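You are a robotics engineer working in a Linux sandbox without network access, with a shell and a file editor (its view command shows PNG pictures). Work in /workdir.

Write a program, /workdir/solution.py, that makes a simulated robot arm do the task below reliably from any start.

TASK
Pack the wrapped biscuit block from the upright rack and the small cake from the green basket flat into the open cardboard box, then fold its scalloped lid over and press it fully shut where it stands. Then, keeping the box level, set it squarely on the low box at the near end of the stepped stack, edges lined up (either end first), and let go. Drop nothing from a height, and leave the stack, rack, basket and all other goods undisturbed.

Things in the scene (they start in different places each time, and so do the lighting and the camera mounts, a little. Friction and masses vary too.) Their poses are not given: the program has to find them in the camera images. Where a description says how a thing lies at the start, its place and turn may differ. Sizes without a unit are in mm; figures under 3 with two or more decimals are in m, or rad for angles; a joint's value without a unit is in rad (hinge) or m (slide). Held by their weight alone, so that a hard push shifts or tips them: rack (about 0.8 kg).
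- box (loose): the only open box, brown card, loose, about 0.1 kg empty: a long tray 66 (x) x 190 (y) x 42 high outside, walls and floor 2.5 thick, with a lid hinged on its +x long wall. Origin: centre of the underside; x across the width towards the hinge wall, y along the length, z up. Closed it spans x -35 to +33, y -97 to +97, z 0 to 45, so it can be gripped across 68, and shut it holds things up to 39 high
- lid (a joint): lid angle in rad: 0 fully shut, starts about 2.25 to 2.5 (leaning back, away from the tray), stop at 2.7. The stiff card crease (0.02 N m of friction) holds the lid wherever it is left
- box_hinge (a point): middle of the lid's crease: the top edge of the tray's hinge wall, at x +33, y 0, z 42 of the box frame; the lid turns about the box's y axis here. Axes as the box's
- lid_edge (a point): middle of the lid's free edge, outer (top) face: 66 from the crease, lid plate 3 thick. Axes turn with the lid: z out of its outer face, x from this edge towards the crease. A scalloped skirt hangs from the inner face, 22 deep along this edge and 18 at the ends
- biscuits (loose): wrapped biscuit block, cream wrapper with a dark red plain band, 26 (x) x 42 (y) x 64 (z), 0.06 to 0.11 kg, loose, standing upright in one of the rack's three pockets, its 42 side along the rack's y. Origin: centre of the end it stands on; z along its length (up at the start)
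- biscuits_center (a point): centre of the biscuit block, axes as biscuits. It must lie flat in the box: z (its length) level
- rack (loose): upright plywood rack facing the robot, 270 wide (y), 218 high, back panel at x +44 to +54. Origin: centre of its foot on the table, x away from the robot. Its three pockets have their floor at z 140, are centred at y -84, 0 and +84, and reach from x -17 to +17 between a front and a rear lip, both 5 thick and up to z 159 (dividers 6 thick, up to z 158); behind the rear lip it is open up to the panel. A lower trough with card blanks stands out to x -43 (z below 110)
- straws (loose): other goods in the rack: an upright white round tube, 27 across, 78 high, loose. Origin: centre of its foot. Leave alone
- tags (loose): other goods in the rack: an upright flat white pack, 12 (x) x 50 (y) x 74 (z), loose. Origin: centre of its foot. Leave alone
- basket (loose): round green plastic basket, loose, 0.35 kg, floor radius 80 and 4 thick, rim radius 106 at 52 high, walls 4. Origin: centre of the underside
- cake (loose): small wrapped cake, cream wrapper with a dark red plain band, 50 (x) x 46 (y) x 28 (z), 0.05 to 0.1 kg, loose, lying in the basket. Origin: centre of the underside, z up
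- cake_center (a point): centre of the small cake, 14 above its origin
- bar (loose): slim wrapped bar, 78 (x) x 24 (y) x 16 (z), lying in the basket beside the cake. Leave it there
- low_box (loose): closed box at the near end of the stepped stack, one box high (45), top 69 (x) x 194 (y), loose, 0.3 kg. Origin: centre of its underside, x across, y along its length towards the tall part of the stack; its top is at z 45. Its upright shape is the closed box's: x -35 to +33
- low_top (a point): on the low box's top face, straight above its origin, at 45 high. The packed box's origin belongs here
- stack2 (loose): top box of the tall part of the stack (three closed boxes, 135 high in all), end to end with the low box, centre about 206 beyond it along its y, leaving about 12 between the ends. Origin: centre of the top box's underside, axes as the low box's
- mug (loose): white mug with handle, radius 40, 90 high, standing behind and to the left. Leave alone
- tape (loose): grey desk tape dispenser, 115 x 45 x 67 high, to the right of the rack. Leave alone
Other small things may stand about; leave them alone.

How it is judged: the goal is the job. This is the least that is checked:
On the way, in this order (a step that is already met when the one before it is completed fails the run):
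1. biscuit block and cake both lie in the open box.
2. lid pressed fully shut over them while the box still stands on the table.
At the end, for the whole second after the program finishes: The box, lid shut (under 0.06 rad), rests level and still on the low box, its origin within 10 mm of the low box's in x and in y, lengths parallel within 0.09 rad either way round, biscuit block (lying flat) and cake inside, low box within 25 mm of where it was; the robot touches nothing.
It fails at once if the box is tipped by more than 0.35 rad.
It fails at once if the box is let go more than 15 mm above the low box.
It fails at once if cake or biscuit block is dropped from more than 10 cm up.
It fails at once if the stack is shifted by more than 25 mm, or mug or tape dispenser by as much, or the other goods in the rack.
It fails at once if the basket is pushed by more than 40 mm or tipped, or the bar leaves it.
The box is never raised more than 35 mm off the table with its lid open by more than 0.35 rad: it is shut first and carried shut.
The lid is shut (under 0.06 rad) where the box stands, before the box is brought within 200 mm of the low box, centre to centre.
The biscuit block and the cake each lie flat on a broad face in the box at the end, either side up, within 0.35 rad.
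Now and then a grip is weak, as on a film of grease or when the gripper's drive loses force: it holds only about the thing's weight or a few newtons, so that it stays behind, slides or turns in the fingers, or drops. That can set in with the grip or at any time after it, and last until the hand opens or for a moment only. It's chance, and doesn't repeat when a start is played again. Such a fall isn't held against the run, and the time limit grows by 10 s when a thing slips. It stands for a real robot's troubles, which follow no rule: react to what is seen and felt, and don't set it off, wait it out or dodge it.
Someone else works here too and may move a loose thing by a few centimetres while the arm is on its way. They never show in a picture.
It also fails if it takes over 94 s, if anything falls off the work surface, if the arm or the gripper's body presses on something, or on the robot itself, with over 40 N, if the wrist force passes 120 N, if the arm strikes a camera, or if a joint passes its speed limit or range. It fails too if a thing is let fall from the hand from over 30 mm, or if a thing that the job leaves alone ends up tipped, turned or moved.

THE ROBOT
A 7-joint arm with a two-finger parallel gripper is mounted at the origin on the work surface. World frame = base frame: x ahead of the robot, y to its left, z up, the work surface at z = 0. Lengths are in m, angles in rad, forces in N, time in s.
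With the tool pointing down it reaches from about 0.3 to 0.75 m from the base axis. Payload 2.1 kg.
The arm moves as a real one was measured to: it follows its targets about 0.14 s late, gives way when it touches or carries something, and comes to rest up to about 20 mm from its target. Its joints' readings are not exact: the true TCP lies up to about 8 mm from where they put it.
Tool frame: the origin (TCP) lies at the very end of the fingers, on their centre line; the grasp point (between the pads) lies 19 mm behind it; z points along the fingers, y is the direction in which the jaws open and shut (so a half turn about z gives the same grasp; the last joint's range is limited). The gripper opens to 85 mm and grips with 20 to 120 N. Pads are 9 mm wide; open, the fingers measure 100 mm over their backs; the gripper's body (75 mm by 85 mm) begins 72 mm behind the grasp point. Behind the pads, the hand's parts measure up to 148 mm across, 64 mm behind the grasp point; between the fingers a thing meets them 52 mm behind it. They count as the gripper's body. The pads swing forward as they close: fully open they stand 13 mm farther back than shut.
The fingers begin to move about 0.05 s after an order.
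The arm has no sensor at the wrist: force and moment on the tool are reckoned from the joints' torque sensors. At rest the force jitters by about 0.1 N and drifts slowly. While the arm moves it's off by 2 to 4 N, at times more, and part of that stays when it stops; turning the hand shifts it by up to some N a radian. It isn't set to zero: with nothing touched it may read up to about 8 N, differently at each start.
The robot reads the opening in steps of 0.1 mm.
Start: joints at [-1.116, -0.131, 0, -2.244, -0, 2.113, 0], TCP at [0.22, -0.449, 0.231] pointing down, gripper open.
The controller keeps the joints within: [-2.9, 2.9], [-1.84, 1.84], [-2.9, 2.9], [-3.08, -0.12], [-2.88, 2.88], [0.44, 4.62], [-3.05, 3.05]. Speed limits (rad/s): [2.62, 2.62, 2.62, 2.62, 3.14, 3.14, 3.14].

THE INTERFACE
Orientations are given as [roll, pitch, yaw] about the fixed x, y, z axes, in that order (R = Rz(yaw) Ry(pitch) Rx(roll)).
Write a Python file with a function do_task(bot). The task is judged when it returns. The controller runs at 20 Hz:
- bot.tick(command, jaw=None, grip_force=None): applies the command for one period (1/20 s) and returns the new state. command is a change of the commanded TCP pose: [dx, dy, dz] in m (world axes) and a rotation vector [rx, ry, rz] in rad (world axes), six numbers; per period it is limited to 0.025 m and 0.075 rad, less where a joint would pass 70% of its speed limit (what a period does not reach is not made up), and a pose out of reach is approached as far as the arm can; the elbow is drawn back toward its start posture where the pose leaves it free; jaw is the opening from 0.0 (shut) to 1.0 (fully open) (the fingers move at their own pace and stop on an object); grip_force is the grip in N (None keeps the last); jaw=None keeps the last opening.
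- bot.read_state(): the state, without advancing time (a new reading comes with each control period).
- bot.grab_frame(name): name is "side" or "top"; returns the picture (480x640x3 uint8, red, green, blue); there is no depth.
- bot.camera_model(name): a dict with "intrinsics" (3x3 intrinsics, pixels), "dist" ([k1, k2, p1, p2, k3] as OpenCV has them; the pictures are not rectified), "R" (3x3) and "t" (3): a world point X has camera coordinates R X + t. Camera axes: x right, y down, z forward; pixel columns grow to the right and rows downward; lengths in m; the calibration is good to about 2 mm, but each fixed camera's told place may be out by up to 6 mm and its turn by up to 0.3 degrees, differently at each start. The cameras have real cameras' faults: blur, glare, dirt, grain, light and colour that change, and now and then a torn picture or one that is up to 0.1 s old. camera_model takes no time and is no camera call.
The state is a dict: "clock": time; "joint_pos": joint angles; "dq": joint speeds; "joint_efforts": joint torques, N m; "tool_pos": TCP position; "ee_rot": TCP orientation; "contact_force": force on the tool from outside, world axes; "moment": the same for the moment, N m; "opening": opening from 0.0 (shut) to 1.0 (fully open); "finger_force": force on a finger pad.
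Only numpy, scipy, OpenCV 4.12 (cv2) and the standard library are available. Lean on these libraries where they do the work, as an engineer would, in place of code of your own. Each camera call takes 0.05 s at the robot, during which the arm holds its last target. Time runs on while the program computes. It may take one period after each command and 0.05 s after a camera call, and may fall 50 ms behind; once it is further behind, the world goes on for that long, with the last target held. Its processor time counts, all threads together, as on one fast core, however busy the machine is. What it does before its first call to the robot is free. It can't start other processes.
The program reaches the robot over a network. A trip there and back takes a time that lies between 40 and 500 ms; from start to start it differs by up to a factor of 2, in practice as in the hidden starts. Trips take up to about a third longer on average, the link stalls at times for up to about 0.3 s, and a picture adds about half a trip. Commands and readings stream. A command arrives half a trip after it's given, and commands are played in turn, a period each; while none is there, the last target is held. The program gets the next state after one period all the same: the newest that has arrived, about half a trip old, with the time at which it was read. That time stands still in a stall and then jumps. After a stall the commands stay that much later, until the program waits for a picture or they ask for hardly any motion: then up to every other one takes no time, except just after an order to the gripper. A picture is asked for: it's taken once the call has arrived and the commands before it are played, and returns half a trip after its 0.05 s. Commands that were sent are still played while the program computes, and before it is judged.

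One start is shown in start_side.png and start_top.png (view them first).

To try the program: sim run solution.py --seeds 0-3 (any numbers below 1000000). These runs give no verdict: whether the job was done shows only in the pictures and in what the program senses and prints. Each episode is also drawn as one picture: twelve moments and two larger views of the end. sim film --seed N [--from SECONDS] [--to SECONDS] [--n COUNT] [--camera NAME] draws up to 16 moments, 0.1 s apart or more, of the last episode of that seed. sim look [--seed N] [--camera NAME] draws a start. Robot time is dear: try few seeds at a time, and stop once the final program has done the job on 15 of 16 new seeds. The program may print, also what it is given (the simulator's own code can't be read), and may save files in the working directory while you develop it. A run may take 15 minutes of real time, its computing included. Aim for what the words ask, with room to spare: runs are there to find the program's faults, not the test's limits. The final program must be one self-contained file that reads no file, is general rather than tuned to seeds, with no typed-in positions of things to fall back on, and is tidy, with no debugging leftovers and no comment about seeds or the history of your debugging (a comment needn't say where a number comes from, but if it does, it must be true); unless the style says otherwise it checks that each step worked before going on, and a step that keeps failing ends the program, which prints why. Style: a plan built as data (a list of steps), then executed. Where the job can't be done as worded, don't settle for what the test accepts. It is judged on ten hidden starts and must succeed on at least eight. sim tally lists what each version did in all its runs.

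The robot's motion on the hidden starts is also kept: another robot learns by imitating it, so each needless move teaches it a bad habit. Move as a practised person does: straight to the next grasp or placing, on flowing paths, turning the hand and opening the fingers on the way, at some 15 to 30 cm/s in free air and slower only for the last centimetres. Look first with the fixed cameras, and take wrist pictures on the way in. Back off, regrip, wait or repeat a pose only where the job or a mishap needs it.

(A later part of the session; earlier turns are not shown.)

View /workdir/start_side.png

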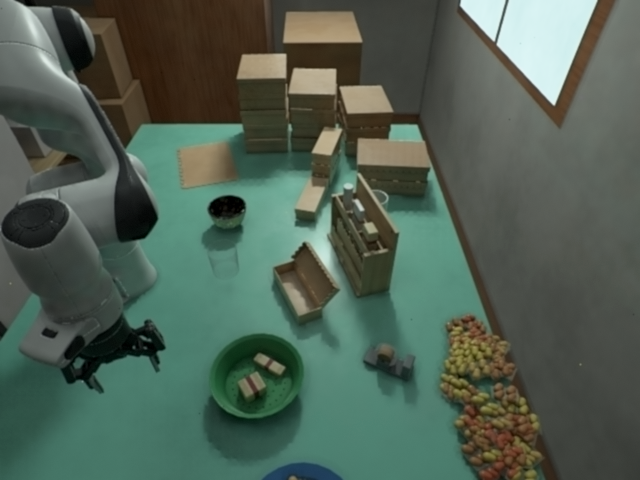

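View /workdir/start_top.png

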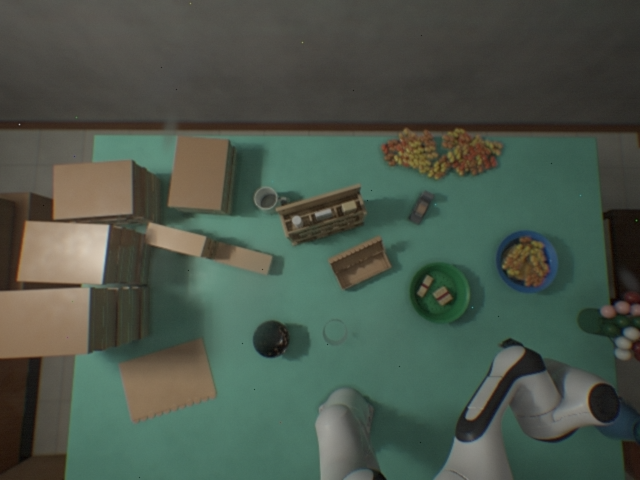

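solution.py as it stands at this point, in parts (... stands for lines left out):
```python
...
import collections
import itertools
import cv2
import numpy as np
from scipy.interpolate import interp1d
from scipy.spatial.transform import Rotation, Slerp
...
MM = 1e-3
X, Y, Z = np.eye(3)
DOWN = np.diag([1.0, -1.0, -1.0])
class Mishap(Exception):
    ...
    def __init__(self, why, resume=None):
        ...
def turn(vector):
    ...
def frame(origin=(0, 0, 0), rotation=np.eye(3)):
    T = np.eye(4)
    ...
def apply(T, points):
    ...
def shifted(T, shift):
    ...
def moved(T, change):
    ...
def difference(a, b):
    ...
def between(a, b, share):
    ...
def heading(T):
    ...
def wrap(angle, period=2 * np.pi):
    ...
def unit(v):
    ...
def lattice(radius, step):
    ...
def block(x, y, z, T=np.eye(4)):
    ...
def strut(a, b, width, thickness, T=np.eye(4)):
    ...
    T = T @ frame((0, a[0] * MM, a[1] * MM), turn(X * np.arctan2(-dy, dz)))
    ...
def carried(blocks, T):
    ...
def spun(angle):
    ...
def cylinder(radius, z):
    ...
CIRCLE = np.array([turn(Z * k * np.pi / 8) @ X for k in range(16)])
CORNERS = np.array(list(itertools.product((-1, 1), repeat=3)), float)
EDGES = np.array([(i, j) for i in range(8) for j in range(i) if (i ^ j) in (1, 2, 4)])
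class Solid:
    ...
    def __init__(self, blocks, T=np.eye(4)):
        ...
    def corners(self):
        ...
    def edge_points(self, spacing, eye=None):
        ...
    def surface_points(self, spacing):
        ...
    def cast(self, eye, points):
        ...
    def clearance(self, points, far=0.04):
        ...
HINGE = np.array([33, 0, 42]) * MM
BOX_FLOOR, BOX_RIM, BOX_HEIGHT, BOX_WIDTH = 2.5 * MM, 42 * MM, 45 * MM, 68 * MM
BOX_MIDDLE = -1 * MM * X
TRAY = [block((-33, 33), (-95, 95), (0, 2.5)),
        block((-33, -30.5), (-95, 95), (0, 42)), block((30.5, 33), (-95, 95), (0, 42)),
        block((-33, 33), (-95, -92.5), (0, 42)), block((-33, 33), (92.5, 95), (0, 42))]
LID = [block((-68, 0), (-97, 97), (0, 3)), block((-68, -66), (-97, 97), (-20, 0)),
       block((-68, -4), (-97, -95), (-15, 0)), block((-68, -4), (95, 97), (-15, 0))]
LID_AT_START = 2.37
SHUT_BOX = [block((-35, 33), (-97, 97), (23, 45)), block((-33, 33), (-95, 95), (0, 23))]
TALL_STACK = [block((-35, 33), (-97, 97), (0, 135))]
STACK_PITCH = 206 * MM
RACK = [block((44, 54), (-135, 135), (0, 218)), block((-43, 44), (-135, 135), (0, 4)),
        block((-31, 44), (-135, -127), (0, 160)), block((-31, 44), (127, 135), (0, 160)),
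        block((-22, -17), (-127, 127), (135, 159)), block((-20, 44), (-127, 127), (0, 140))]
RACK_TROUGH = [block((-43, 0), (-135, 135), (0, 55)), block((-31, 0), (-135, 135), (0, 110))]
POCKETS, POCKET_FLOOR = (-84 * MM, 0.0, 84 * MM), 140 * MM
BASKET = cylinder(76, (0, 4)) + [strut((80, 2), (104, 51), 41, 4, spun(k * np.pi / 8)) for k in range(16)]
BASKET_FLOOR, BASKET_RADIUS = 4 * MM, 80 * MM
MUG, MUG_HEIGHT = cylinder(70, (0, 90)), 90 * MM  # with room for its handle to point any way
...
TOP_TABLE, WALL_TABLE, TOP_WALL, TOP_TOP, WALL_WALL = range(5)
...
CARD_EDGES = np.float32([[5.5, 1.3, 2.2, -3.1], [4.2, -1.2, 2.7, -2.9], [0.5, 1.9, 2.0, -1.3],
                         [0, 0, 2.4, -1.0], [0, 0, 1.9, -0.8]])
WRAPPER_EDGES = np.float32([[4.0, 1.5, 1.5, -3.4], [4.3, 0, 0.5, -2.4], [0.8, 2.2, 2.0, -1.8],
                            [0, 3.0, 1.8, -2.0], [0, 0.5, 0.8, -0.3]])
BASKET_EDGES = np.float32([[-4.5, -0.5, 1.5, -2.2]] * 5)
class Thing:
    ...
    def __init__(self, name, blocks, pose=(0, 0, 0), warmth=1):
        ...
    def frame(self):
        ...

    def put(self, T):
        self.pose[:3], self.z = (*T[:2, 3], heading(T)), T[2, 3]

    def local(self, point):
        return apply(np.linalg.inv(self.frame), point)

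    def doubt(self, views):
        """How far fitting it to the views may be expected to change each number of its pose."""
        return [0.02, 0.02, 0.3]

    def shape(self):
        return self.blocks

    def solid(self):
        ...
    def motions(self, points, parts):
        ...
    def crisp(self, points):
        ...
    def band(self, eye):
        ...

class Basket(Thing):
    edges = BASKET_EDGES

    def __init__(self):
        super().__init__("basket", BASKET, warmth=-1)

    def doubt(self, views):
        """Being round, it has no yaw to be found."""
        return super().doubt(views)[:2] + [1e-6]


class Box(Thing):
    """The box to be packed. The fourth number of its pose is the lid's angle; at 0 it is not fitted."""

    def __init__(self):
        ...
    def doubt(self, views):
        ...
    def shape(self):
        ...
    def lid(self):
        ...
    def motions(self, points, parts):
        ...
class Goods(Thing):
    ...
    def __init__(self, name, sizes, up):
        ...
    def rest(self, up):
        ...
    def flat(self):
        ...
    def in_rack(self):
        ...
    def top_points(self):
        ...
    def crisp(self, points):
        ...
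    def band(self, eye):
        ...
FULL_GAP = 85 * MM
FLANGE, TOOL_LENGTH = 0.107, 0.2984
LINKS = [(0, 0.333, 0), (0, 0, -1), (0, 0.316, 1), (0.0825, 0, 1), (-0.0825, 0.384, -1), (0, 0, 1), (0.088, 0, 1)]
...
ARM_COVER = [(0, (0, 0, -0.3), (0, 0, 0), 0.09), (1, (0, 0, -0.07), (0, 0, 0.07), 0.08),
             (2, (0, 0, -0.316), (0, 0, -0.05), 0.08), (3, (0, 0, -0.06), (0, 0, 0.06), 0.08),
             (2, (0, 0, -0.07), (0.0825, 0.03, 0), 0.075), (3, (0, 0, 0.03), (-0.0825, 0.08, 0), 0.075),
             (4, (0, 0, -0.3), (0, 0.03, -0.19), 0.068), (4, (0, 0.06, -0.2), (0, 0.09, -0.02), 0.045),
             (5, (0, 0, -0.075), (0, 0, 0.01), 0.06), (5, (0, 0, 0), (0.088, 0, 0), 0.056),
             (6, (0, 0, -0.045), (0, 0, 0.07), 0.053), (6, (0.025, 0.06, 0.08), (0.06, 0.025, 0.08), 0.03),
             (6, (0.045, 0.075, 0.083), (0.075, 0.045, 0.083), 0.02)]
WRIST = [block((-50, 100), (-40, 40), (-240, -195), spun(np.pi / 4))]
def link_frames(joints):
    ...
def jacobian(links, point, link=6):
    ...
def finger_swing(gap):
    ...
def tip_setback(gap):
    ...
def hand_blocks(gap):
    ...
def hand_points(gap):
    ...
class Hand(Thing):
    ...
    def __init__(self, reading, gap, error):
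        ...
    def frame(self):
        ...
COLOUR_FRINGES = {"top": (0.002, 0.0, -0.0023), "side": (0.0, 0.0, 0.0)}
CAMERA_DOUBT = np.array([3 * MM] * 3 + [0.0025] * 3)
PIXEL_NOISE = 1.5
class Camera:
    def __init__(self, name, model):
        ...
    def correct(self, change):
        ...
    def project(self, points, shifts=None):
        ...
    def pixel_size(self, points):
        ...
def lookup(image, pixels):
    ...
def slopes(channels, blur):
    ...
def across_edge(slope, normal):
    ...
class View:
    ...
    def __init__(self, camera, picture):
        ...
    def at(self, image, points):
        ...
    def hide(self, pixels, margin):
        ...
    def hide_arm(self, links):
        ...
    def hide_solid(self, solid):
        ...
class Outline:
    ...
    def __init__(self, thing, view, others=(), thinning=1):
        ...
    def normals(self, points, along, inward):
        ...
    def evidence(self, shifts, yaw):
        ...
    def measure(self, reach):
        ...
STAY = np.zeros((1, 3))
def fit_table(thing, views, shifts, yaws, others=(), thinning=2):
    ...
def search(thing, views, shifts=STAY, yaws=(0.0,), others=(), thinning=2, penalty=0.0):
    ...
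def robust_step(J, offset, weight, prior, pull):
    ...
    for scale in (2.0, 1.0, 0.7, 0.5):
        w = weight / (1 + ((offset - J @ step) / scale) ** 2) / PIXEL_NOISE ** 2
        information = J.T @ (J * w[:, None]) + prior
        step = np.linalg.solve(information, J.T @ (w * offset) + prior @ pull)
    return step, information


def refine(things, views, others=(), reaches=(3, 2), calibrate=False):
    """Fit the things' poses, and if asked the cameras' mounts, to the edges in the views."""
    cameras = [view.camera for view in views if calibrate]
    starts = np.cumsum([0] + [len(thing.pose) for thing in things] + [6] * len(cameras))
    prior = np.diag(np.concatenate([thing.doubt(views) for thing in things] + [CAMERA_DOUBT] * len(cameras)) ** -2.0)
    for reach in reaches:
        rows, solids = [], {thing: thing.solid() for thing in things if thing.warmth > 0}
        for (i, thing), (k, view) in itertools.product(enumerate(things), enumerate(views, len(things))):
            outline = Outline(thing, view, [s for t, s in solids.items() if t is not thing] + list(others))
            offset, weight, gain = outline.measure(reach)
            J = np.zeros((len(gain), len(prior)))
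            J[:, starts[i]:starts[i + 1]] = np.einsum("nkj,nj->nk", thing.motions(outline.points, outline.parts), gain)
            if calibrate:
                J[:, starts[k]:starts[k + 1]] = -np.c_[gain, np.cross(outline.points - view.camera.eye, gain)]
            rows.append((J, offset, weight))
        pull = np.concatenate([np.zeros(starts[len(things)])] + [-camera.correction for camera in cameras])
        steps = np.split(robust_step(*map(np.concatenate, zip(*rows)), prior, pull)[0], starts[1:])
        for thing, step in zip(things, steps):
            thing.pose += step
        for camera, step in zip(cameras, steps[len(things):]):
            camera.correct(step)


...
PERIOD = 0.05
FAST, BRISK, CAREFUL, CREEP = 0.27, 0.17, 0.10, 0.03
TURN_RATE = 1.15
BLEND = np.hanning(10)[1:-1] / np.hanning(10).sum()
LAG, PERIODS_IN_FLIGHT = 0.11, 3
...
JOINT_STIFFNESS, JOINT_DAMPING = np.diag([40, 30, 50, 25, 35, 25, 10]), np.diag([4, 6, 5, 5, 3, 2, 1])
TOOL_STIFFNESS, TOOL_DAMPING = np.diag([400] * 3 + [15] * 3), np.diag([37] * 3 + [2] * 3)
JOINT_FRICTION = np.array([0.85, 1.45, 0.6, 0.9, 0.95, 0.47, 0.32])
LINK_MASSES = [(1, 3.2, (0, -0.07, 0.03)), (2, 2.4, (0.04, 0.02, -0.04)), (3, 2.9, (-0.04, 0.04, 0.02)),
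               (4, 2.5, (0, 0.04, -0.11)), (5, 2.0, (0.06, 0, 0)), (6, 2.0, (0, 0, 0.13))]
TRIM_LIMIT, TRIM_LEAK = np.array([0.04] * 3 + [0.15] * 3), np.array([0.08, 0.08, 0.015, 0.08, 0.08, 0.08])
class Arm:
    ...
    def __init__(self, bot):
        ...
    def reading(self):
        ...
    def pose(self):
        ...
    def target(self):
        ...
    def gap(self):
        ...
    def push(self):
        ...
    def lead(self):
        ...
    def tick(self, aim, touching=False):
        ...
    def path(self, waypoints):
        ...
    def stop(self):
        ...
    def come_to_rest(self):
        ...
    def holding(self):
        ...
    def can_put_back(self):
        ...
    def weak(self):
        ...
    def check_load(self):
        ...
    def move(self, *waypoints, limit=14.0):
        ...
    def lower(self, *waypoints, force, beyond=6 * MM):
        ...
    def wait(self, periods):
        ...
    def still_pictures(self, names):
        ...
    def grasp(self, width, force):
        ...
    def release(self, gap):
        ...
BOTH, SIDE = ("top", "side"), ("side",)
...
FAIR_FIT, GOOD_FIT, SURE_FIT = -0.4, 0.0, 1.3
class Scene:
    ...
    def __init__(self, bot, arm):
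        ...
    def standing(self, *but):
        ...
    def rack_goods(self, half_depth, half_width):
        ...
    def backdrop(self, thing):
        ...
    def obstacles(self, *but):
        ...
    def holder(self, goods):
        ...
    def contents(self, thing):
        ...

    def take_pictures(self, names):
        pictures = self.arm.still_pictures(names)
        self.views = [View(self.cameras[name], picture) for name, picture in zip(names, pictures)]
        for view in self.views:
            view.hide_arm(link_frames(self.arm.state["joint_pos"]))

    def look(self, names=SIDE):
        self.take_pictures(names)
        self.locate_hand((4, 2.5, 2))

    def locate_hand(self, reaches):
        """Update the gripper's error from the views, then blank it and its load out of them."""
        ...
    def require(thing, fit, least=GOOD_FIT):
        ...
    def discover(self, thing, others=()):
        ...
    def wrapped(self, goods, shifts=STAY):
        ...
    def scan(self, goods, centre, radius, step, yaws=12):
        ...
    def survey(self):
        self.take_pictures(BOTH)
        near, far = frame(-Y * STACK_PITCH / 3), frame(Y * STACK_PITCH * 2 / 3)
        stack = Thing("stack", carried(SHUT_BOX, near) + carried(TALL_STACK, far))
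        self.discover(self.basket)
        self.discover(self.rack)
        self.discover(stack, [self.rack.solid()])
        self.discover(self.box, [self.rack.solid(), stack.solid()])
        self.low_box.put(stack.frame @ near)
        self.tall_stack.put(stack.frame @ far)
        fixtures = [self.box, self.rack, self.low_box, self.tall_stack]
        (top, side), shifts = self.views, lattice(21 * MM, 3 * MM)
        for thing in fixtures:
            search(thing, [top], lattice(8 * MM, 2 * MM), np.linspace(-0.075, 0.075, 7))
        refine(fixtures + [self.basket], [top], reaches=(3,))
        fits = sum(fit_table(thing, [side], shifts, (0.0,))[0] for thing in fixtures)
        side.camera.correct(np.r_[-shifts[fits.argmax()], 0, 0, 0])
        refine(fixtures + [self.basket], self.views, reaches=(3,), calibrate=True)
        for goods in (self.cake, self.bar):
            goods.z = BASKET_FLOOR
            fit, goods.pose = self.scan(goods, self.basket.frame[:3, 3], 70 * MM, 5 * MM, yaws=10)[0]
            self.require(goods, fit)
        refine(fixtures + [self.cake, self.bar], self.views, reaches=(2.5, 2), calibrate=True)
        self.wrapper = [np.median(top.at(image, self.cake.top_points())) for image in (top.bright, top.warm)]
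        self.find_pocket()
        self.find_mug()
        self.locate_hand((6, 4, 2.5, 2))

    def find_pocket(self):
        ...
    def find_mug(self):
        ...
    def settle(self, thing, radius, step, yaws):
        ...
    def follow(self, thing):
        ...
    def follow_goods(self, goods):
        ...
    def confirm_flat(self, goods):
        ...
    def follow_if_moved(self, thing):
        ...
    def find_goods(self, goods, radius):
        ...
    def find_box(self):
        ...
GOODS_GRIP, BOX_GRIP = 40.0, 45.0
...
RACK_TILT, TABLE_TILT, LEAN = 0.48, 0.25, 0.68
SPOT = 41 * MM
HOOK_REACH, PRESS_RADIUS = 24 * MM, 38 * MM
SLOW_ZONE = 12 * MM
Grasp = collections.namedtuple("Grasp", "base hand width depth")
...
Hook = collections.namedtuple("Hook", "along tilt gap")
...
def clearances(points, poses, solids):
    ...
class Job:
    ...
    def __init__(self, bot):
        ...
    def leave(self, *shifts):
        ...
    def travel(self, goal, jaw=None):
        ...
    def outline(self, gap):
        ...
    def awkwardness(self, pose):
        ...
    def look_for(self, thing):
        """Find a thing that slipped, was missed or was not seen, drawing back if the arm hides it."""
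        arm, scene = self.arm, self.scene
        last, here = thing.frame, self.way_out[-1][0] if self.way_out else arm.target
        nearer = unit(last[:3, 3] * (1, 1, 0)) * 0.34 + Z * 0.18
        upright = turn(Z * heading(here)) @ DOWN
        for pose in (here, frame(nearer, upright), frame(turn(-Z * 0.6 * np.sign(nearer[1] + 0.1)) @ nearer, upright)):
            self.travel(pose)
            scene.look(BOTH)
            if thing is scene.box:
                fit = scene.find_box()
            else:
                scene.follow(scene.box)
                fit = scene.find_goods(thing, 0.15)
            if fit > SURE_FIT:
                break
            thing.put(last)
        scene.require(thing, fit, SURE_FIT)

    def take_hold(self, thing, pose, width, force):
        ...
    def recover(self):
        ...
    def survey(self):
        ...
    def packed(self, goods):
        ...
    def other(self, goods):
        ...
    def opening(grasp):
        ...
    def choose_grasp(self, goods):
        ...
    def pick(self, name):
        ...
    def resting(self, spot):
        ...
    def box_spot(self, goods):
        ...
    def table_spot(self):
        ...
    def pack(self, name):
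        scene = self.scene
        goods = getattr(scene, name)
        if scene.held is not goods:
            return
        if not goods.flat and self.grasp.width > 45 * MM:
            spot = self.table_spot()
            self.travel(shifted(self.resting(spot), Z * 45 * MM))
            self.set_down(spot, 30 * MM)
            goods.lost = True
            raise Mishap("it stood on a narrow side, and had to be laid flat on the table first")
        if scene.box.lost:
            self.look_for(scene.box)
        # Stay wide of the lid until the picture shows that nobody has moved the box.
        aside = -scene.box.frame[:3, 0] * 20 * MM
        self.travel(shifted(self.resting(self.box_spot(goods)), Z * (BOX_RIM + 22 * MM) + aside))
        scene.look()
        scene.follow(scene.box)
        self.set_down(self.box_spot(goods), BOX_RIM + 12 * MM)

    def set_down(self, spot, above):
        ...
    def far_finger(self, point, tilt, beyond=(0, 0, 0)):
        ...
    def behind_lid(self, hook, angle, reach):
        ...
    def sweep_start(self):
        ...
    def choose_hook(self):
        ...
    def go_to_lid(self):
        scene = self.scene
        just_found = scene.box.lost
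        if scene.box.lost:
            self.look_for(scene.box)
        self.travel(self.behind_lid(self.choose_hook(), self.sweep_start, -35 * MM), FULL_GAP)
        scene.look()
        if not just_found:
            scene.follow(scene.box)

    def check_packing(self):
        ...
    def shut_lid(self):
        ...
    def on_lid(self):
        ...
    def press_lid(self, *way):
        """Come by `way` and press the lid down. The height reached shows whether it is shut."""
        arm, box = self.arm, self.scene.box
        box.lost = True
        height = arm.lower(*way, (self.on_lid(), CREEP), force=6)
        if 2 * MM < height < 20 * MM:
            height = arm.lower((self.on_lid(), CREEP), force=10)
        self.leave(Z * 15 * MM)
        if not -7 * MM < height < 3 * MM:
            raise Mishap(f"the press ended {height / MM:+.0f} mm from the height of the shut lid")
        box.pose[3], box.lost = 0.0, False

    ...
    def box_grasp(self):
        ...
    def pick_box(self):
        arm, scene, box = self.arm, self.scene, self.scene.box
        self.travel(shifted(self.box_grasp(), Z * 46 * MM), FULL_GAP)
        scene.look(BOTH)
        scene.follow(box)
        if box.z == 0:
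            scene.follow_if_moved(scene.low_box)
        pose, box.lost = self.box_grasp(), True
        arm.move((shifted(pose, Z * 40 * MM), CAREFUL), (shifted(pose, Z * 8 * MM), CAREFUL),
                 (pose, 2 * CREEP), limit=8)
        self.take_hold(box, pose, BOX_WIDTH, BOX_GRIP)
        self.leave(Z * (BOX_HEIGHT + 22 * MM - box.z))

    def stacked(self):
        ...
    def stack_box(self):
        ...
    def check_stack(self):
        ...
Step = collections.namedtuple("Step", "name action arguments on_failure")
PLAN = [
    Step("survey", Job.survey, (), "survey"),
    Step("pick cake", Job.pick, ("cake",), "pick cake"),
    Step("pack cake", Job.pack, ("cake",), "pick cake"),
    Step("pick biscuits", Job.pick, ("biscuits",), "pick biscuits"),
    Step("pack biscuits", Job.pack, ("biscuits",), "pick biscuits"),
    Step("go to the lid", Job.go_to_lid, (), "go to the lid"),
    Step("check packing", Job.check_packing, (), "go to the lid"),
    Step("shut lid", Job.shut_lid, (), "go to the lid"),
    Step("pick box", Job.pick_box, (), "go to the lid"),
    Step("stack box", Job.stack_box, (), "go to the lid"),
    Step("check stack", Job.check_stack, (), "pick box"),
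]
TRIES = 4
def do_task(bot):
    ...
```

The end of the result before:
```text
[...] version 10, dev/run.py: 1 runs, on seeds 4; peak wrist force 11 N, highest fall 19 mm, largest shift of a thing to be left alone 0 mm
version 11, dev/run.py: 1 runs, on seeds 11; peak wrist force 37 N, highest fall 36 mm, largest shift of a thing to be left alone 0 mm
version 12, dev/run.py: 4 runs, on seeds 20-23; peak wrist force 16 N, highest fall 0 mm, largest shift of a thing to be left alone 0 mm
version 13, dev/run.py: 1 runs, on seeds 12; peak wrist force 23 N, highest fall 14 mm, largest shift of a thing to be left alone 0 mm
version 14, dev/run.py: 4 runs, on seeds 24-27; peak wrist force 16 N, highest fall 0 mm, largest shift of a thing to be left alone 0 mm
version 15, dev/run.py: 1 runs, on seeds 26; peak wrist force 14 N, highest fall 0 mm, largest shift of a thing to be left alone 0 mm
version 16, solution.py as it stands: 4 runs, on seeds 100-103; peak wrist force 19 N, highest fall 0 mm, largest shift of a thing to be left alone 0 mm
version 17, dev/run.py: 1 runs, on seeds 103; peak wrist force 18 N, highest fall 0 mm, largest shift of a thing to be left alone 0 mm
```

```bash
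cd /workdir/dev && export OMP_NUM_THREADS=1 OPENBLAS_NUM_THREADS=1 && cat ed.py && python3 - <<'P'
from ed import *
rep("if 2 * MM < height < 20 * MM:","if 4 * MM < height < 20 * MM:")
rep("if not -7 * MM < height < 3 * MM:","if not -7 * MM < height < 6 * MM:")
done()
P
cat show.py; python3 show.py 103 | head -60
```

```text
P='/workdir/solution.py'
s=open(P).read()
def rep(a,b):
    global s
    assert s.count(a)==1,(s.count(a),a); s=s.replace(a,b)
def span(a,b,new):
    global s
    assert s.count(a)==1,(s.count(a),a)
    i=s.index(a); j=s.index(b,i+1) if b else len(s); s=s[:i]+new+s[j:]
def done(): open(P,'w').write(s)
import sys; sys.path.insert(0,'/workdir')
from u import *; from solution import *
np.set_printoptions(precision=3,suppress=True,linewidth=190)
def getlog(s): return pickle.load(open(f'/workdir/logs/{s}.pkl','rb'))
class FA:
    reading=Arm.reading; gap=Arm.gap; pose=Arm.pose
    def __init__(s,L,l): s.L=L; s.l=l; s.state=l['state']; s.error=l['error']
    def still_pictures(s,names): return [s.l['pics'][n] for n in names]
    def camera_model(s,n): return s.L['cam'][n]
def scene(L,i,key='things'):
    l=L['looks'][i]; a=FA(L,l); sc=Scene(a,a)
    for d in l[key]: t=next(t for t in sc.things if t.name==d['name']); t.__dict__.update({k:(v.copy() if hasattr(v,'copy') else v) for k,v in d.items() if k!='blocks' or isinstance(t,Goods)})
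    if sc.box.pose[3]<1: sc.things=[t for t in sc.things if t not in (sc.cake,sc.biscuits)]
    for n,c in sc.cameras.items(): c.__dict__.update(l['cams'][n])
    sc.held=next((t for t in sc.things if t.name==l['held']),None); sc.grip=l['grip']; sc.pocket=l['pocket']; sc.offsets=l['offsets'].copy(); sc.spread=l['spread'].copy()
    sc.take_pictures(tuple(l['pics'])); return sc
def looks(s,name='a',idx=None,k=4,size=(120,120),dots=True):
    L=getlog(s); A=[]
    for i,l in enumerate(L['looks']):
        if (i==0 and idx is None) or (idx and i not in idx): continue
        sc=scene(L,i); h=Hand(sc.arm.reading,sc.arm.gap,sc.arm.error)
        for v in sc.views:
            th=[t for t in sc.things if t is not sc.held and t is not sc.basket and t is not sc.rack and not (isinstance(t,Goods) and sc.box.pose[3]<1)]+[h]
            im=overlay(l['pics'][v.camera.name],v,th if dots else [h],k=k,size=size,centre=sc.arm.pose[:3,3]-Z*.02); cv2.putText(im,'%d %.1fs'%(i,l['state']['clock']),(3,18),0,.6,(255,255,0),2); A.append(im)
    save(name,grid(A,4))
def ticks(s,name='b',t0=0,t1=200):
    T=[x for x in getlog(s)['ticks'] if t0<=x[0]['clock']<=t1]; t=[x[0]['clock'] for x in T]
    R=[frame(x[0]['tool_pos'],Rotation.from_euler('xyz',x[0]['ee_rot']).as_matrix()) for x in T]; e=np.array([difference(r,x[2]) for r,x in zip(R,T)])
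    plot(name,[('pos',t,[r[:3,3] for r in R]),('err mm',t,np.clip(e[:,:3]*1e3,-15,15)),('rot err',t,np.clip(e[:,3:],-.05,.05)),('F',t,[x[0]['contact_force'] for x in T]),('gap, finger force',t,[(x[0]['opening']*85,x[0]['finger_force']) for x in T]),('q',t,[x[0]['joint_pos'] for x in T])],W=1900,H=230)
if __name__=='__main__':
    for s in sys.argv[1:]: print('seed',s); print('\n'.join(getlog(s)['events']))
    looks(sys.argv[1]); ticks(sys.argv[1])
seed 103
  0.0 == survey
  0.3 hand err [-6.7  3.9  2.6] miss [-0.   0.  -0.1] dq 0.003
  0.3 == pick cake
  2.9 hand err [-7.3  3.7  2.2] miss [ 0.4  0.1 -0.9] dq 0.052
  2.9   bar fit 3.99 moved [ 0.1 -0.2] [0.002]
  2.9   cake fit 3.29 moved [-0.  0.] [0.011]
  4.5 grasp None gap 48.2 force 42.4 miss [ 1.6 -0.4 -0.  -1.3 -1.9  0.3]
  4.5 == pack cake
  6.8 hand err [-7.3  2.   1.4] miss [-1.3  1.7 -1.5] dq 0.046
  6.8   box fit 0.24 moved [  1.7 -10.4] [-0.004  0.   ] lid 2.50
  8.3 lower -> -0.6 miss [ 0.3 -0.6 -0.6 -1.9 -0.   1.2] push [-6.   1.9 11.2]
  8.5 == pick biscuits
 10.4 hand err [-6.4  0.5  0.7] miss [-0.3 -0.  -3.1] dq 0.014
 10.4   rack fit 2.14 moved [ 0.  -0.2] [-0.]
 10.4   biscuit block fit 1.67 moved [0.6 1.9] [-0.037]
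 12.0 grasp None gap 40.2 force 42.1 miss [ 1.5 -0.4  0.5 -1.6 -2.4  1.4]
 12.0 == pack biscuits
 15.2 hand err [-5.   0.8  1.7] miss [-0.5  0.4 -0.6] dq 0.033
 15.2   box fit -0.04 moved [-2.7 -7.4] [0.009 0.   ] lid 2.50
 16.5 lower -> 2.4 miss [-0.1  2.1  2.4 -1.5  2.7  2.5] push [-2.   0.   5.3]
 16.7 == go to the lid
 18.0 hand err [-6.5  1.2  2.3] miss [ 1.6 -1.3 -9.9] dq 0.097
 18.0   box fit 0.39 moved [ 0.3 -1.9] [0.004 0.   ] lid 2.50
 18.0 == check packing
 18.0   confirm cake True [ 0.75 -0.79  0.41 -0.41  0.96] in box [  3. -36.   2.]
 18.0   confirm biscuit block True [ 1.08 -0.69 -0.18 -0.55  1.69] in box [-1. 48.  2.]
 18.0 == shut lid
 20.9 lower -> 3.9 miss [1.2 1.2 3.9 0.6 1.6 2. ] push [-7.4  0.4 10.9]
 21.1 lower -> 3.9 miss [1.1 1.1 3.9 0.5 1.1 5.2] push [-5.   0.1 10.1]
 21.1 == go to the lid
 22.1 hand err [-5.8  1.4  1.8] miss [-1.2  0.2 -0.6] dq 0.002
 22.1   box fit 1.48 moved [2.7 4. ] [-0.018  0.   ] lid 0.00
 22.1   box fit 1.48 moved [-0. -0.] [0.001 0.   ] lid 0.00
 22.1   box fit 0.91 moved [2.8 3.3] [-0.026 -0.09 ] lid 0.41
 22.1   box fit 0.91 moved [0.  0.1] [-0.001 -0.001] lid 0.41
 22.1   box fit -0.55 moved [-49.7 -39.2] [-0.075  0.031] lid 2.53
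 22.1   box fit -0.49 moved [-0.6 -1.4] [-0.005  0.048] lid 2.58
 22.1   box fit 0.85 moved [1.9 2.4] [-0.022 -0.007] lid 0.99
 22.1   box fit 0.93 moved [-0.1  0.2] [ 0.    -0.071] lid 0.92
 22.1   box fit 0.59 moved [2.2 2.1] [-0.027 -0.051] lid 1.45
 22.1   box fit 0.60 moved [0.3 0.2] [-0.003 -0.002] lid 1.45
 22.1   box fit 0.05 moved [-6.1 -5.9] [ 0.128 -0.153] lid 1.85
 22.1   box fit 0.06 moved [ 0.2 -0.2] [-0.003 -0.008] lid 1.84
 22.1   box fit -0.49 moved [-54.7 -29.8] [-0.018 -0.171] lid 2.23
 22.1   box fit -0.74 moved [0.  0.2] [ 0.004 -0.066] lid 2.16
 23.9 hand err [-5.1  2.3  1.7] miss [-2.9  0.4 -3.6] dq 0.004
 23.9   box fit 4.89 moved [2.1 3.7] [-0.015  0.   ] lid 0.00
 23.9   box fit 4.89 moved [ 0. -0.] [-0.  0.] lid 0.00
 23.9   box fit 2.03 moved [2.4 3.9] [-0.013 -0.093] lid 0.41
 23.9   box fit 5.70 moved [-0.   0.1] [-0.003 -0.401] lid 0.01
 23.9   box fit 0.98 moved [0.6 0.9] [-0.013  0.042] lid 2.54
 23.9   box fit 0.98 moved [0. 0.] [-0.     0.012] lid 2.55
 23.9   box fit 3.54 moved [0.5 1.6] [-0.015 -0.024] lid 0.98
 23.9   box fit 3.55 moved [0. 0.] [ 0.    -0.012] lid 0.96
 23.9   box fit 2.73 moved [0.8 1. ] [-0.014  0.012] lid 1.51
 23.9   box fit 2.74 moved [-0.1 -0.1] [0.    0.007] lid 1.52
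 23.9   box fit 1.79 moved [0.5 1.5] [-0.013 -0.148] lid 1.85
 23.9   box fit 1.81 moved [-0.1  0.1] [ 0.    -0.001] lid 1.85
 23.9   box fit 0.74 moved [0.7 1.1] [-0.013  0.09 ] lid 2.49
```

```bash
cd /workdir/dev && export OMP_NUM_THREADS=1 OPENBLAS_NUM_THREADS=1 && cat > t25.py <<'P'
from show import *
A=[]
for s in (103,20,23,24,27,21):
    L=getlog(s)
    for i in (2,4,5):
        l=L['looks'][i]; l['pics']={'top':L['looks'][0]['pics']['top'],'side':l['pics']['side']}
        sc=scene(L,i); e=sc.arm.error.copy()
        v=sc.views[0]; v.hide_solid(Hand(sc.arm.reading,sc.arm.gap,e).solid())
        o=Outline(sc.box,v,sc.backdrop(sc.box)); c=v.at(v.clear,o.points)
        print(s,i,'clear %.2f of %d'%(c.mean(),len(c)))
        im=(l['pics']['top']*(0.4+0.6*v.clear[...,None])).astype(np.uint8)
        if s in (103,20,23): A.append(im)
save('a',grid(A,3))
P
python3 t25.py
```

View /workdir/pics/a.png

```text
103 2 clear 0.25 of 263
103 4 clear 0.72 of 263
103 5 clear 0.12 of 263
20 2 clear 0.47 of 333
20 4 clear 0.54 of 333
20 5 clear 0.19 of 332
23 2 clear 0.46 of 306
23 4 clear 0.66 of 306
23 5 clear 0.30 of 306
24 2 clear 0.15 of 300
24 4 clear 0.67 of 302
24 5 clear 0.03 of 300
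27 2 clear 0.34 of 306
27 4 clear 0.67 of 306
27 5 clear 0.06 of 306
21 2 clear 0.53 of 234
21 4 clear 0.70 of 234
21 5 clear 0.11 of 234
```

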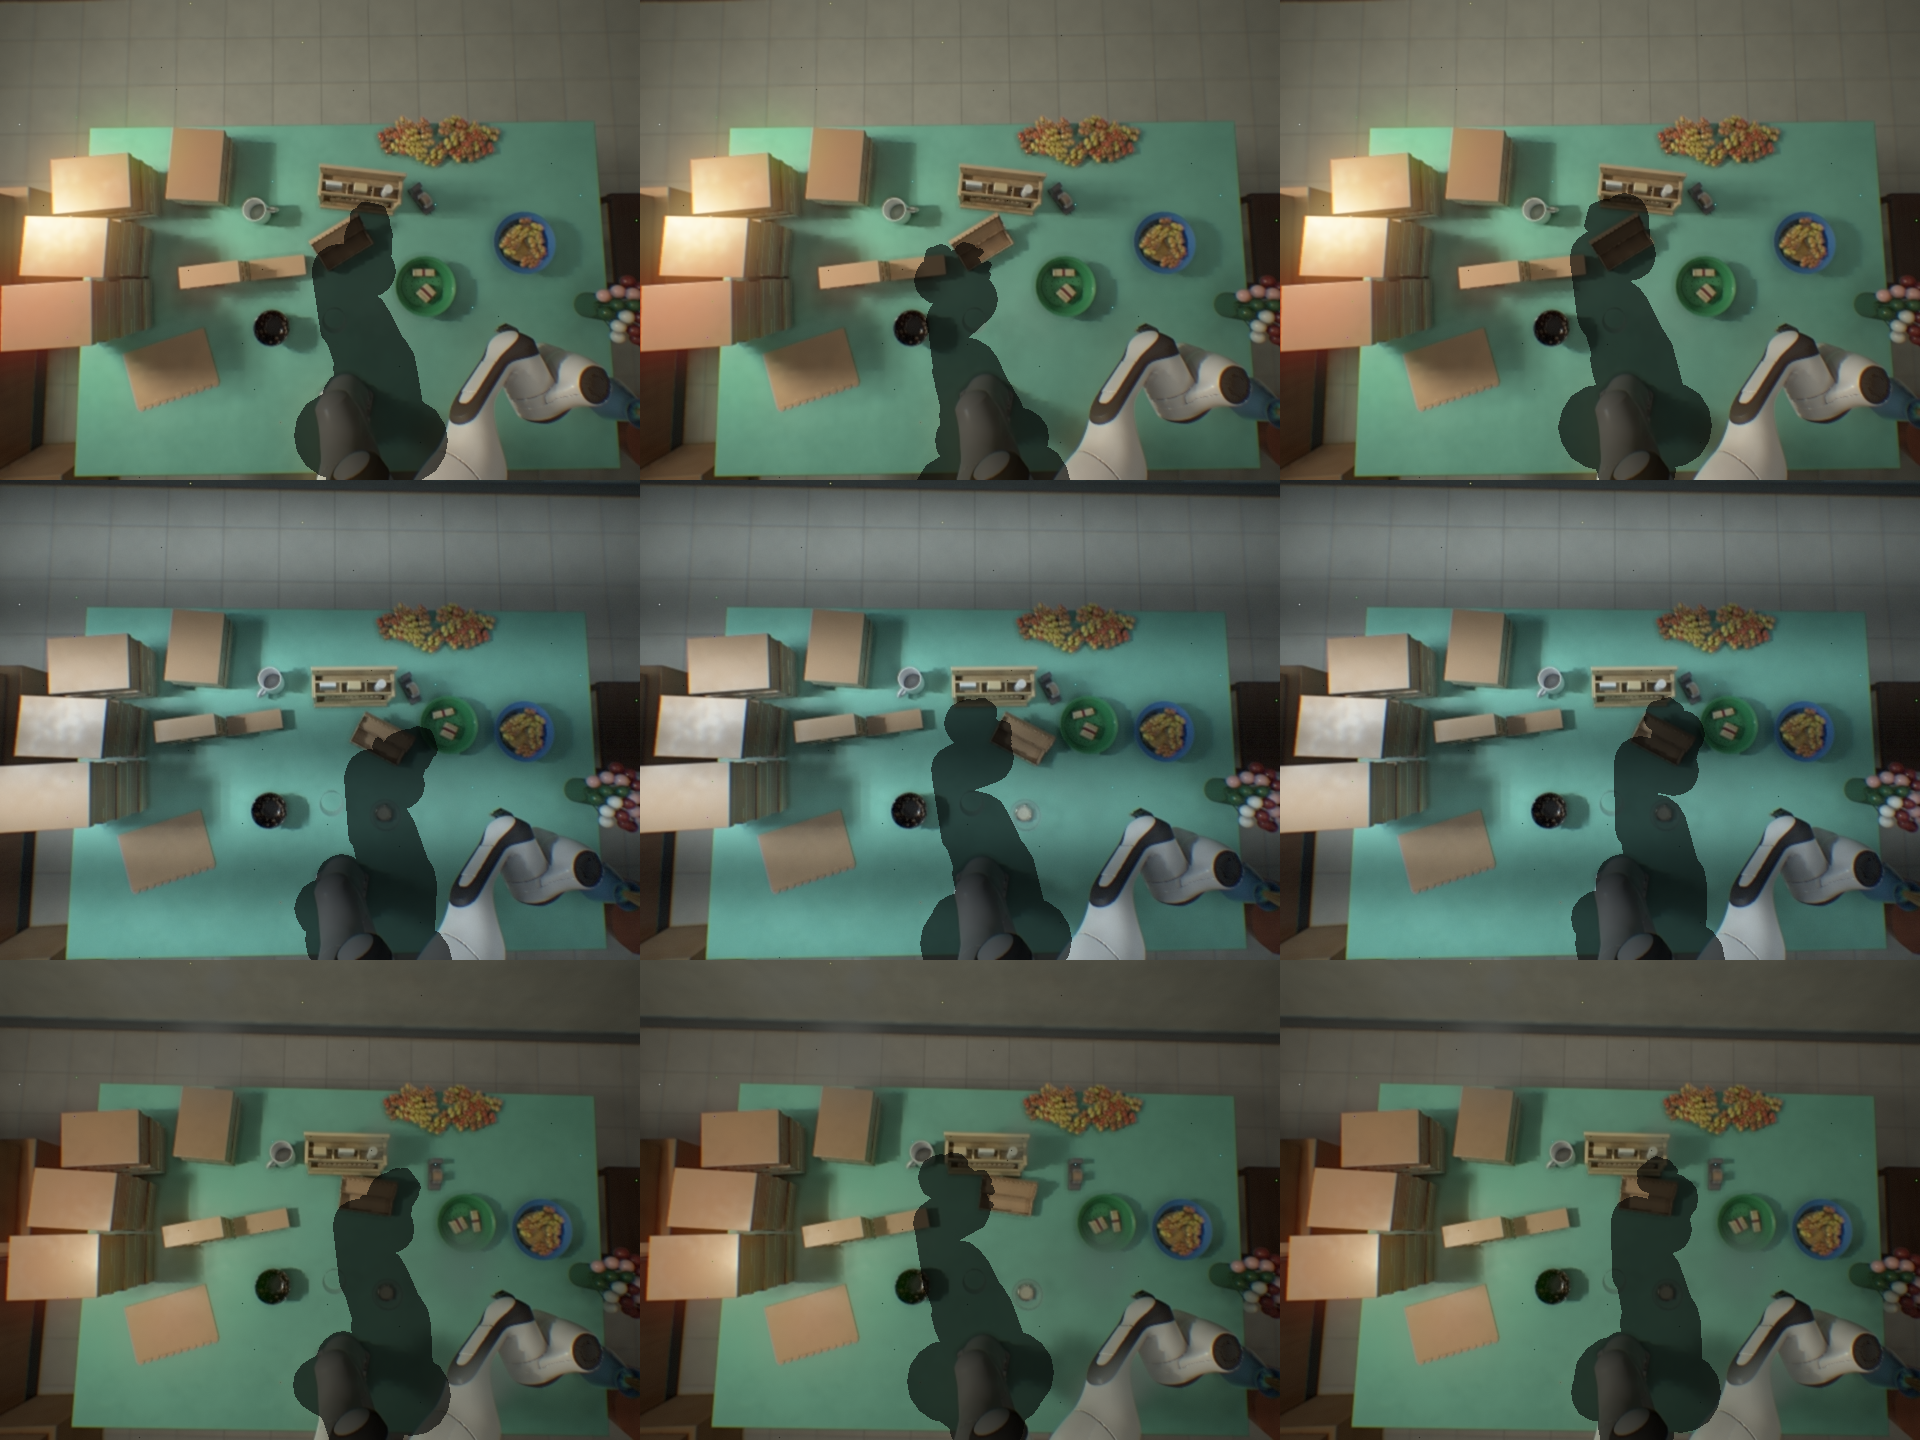

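```bash
cd /workdir/dev && export OMP_NUM_THREADS=1 OPENBLAS_NUM_THREADS=1 && python3 - <<'P'
from ed import *
rep('''    def doubt(self, views):
        """How far fitting it to the views may be expected to change each number of its pose."""''','''    def doubt(self, surveying):
        """How far a fit may be expected to change each number of its pose."""''')
rep('''    def doubt(self, views):
        """Being round, it has no yaw to be found."""
        return super().doubt(views)[:2] + [1e-6]''','''    def doubt(self, surveying):
        """Being round, it has no yaw to be found."""
        return super().doubt(surveying)[:2] + [1e-6]''')
rep('''    def doubt(self, views):
        """The crease holds the lid still, and one camera alone can mistake its scallops for its edge."""
        return super().doubt(views) + [0.3 if len(views) > 1 else 1e-6]''','''    def doubt(self, surveying):
        """The crease holds the lid still, and in a partial view its scallops can pass for its edge."""
        return super().doubt(surveying) + [0.3 if surveying or self.lost else 1e-6]''')
rep('''def refine(things, views, others=(), reaches=(3, 2), calibrate=False):
    """Fit the things' poses, and if asked the cameras' mounts, to the edges in the views."""
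    cameras = [view.camera for view in views if calibrate]''','''def refine(things, views, others=(), reaches=(3, 2), surveying=False):
    """Fit the things' poses, and when surveying the cameras' mounts, to the edges in the views."""
    cameras = [view.camera for view in views if surveying]''')
rep('''    prior = np.diag(np.concatenate([thing.doubt(views) for thing in things] + [CAMERA_DOUBT] * len(cameras)) ** -2.0)''','''    doubts = [thing.doubt(surveying) for thing in things] + [CAMERA_DOUBT] * len(cameras)
    prior = np.diag(np.concatenate(doubts) ** -2.0)''')
rep("            if calibrate:\n","            if surveying:\n")
rep("reaches=(3,), calibrate=True)","reaches=(3,), surveying=True)")
rep("reaches=(2.5, 2), calibrate=True)","reaches=(2.5, 2), surveying=True)")
rep('''        scene.look()
        scene.follow(scene.box)
        self.set_down(''','''        scene.look(BOTH)
        scene.follow(scene.box)
        self.set_down(''')
rep("    def look(self, names=SIDE):","    def look(self, names):")
rep('''        scene.look()
        if not just_found:''','''        scene.look(SIDE)
        if not just_found:''')
done()
P
grep -n "calibrate\|\.look(" ../solution.py hooks.py; cat hooks.py | head -70
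```

```text
../solution.py:1189:            scene.look(BOTH)
../solution.py:1280:        scene.look(SIDE if goods.flat else BOTH)
../solution.py:1336:        scene.look(BOTH)
../solution.py:1392:        scene.look(SIDE)
../solution.py:1449:        scene.look(BOTH)
../solution.py:1470:        scene.look(BOTH)
../solution.py:1489:        scene.look(BOTH)

# ---- dev hooks
import pickle, copy, time, traceback
LOG=dict(ticks=[],looks=[],events=[])
_do=do_task
def _wrap(cls,name,after):
    f=getattr(cls,name)
    def g(self,*a,**k):
        try: r=f(self,*a,**k)
        except Mishap as m:
            after(self,a,'MISHAP '+str(m)); raise
        after(self,a,r); return r
    setattr(cls,name,g)
J={}
ALL=lambda s:[s.box,s.rack,s.low_box,s.tall_stack,s.basket,s.cake,s.bar,s.biscuits]
def ev(s): LOG['events'].append('%5.1f %s'%(J['job'].arm.state['clock'],s))
def snap():
    sc=J['job'].scene
    if LOG['looks'] and not LOG['looks'][-1].get('closed'):
        LOG['looks'][-1].update(things=copy.deepcopy(ALL(sc)),cams=copy.deepcopy(sc.cameras),error=sc.arm.error.copy(),held=sc.held and sc.held.name,grip=sc.grip,pocket=sc.pocket,offsets=sc.offsets.copy(),spread=sc.spread.copy())
_wrap(Job,'__init__',lambda s,a,r:J.update(job=s))
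def _t(s,a,r):
    if LOG['looks'] and not LOG['looks'][-1].get('closed'): snap(); LOG['looks'][-1]['closed']=1
    LOG['ticks'].append((s.state,s.aim,s.track[-PERIODS_IN_FLIGHT-s.backlog],s.error.copy(),s.jaw,s.trim.copy(),s.push,s.sent))
_wrap(Arm,'tick',_t)
_wrap(Arm,'still_pictures',lambda s,a,r:LOG['looks'].append(dict(pics=dict(zip(a[0],r)),state=s.state,before=copy.deepcopy(ALL(J['job'].scene)))))
_wrap(Scene,'locate_hand',lambda s,a,r:ev('hand err %s miss %s dq %.3f'%(np.round(s.arm.error*1e3,1),np.round(difference(s.arm.reading,s.arm.aim)[:3]*1e3,1),np.abs(s.arm.state['dq']).max())))
_settle=Scene.settle
def settle(s,t,*a,**k):
    p=t.pose.copy(); r=_settle(s,t,*a,**k); ev('  %s fit %.2f moved %s %s'%(t.name,r,np.round((t.pose-p)[:2]*1e3,1),np.round((t.pose-p)[2:],3))+(' lid %.2f'%t.pose[3] if len(p)>3 else ' in box %s'%np.round(s.box.local(t.frame[:3,3])*1e3) if isinstance(t,Goods) and s.holder(t) is s.box else '')); return r
Scene.settle=settle
_wrap(Arm,'lower',lambda s,a,r:ev('lower -> %s miss %s push %s'%(r if isinstance(r,str) else round(r*1e3,1),np.round(difference(s.pose,a[-1][0])*1e3,1),np.round(s.push,1))))
_wrap(Arm,'grasp',lambda s,a,r:ev('grasp %s gap %.1f force %.1f miss %s'%(r,s.gap*1e3,s.state['finger_force'],np.round(difference(s.reading,s.aim)*1e3,1))))
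_fit=search
def _cf(s,g):
    global search
    fits=[]
    def se(*a,**k): fits.append(_fit(*a,**k)); return fits[-1]
    search=se
    try: r=_cfo(s,g)
    finally: search=_fit
    ev('  confirm %s %s %s in box %s'%(g.name,r,np.round(fits,2),np.round(s.box.local(g.frame[:3,3])*1e3))); return r
_cfo=Scene.confirm_flat; Scene.confirm_flat=_cf
def do_task(bot):
    LOG['cam']={n:bot.camera_model(n) for n in BOTH}; tag='%.5f'%LOG['cam']['top']['t'][0]
    for i,st in enumerate(PLAN):
        def act(job,*a,st=st): ev('== '+st.name); return st.action(job,*a)
        PLAN[i]=st._replace(action=act)
    print('TAG',tag)
    try: _do(BOTWRAP(bot))
    except Exception: print(traceback.format_exc())
    snap()
    for l in LOG['looks']:
        for k in('things','before'): l[k]=[dict(t.__dict__) for t in l.get(k,[])]
        l['cams']={n:c.__dict__ for n,c in l.get('cams',{}).items()}
    pickle.dump(LOG,open('/workdir/logs/raw_%s.pkl'%tag,'wb'))
BOTWRAP=lambda b:b
```

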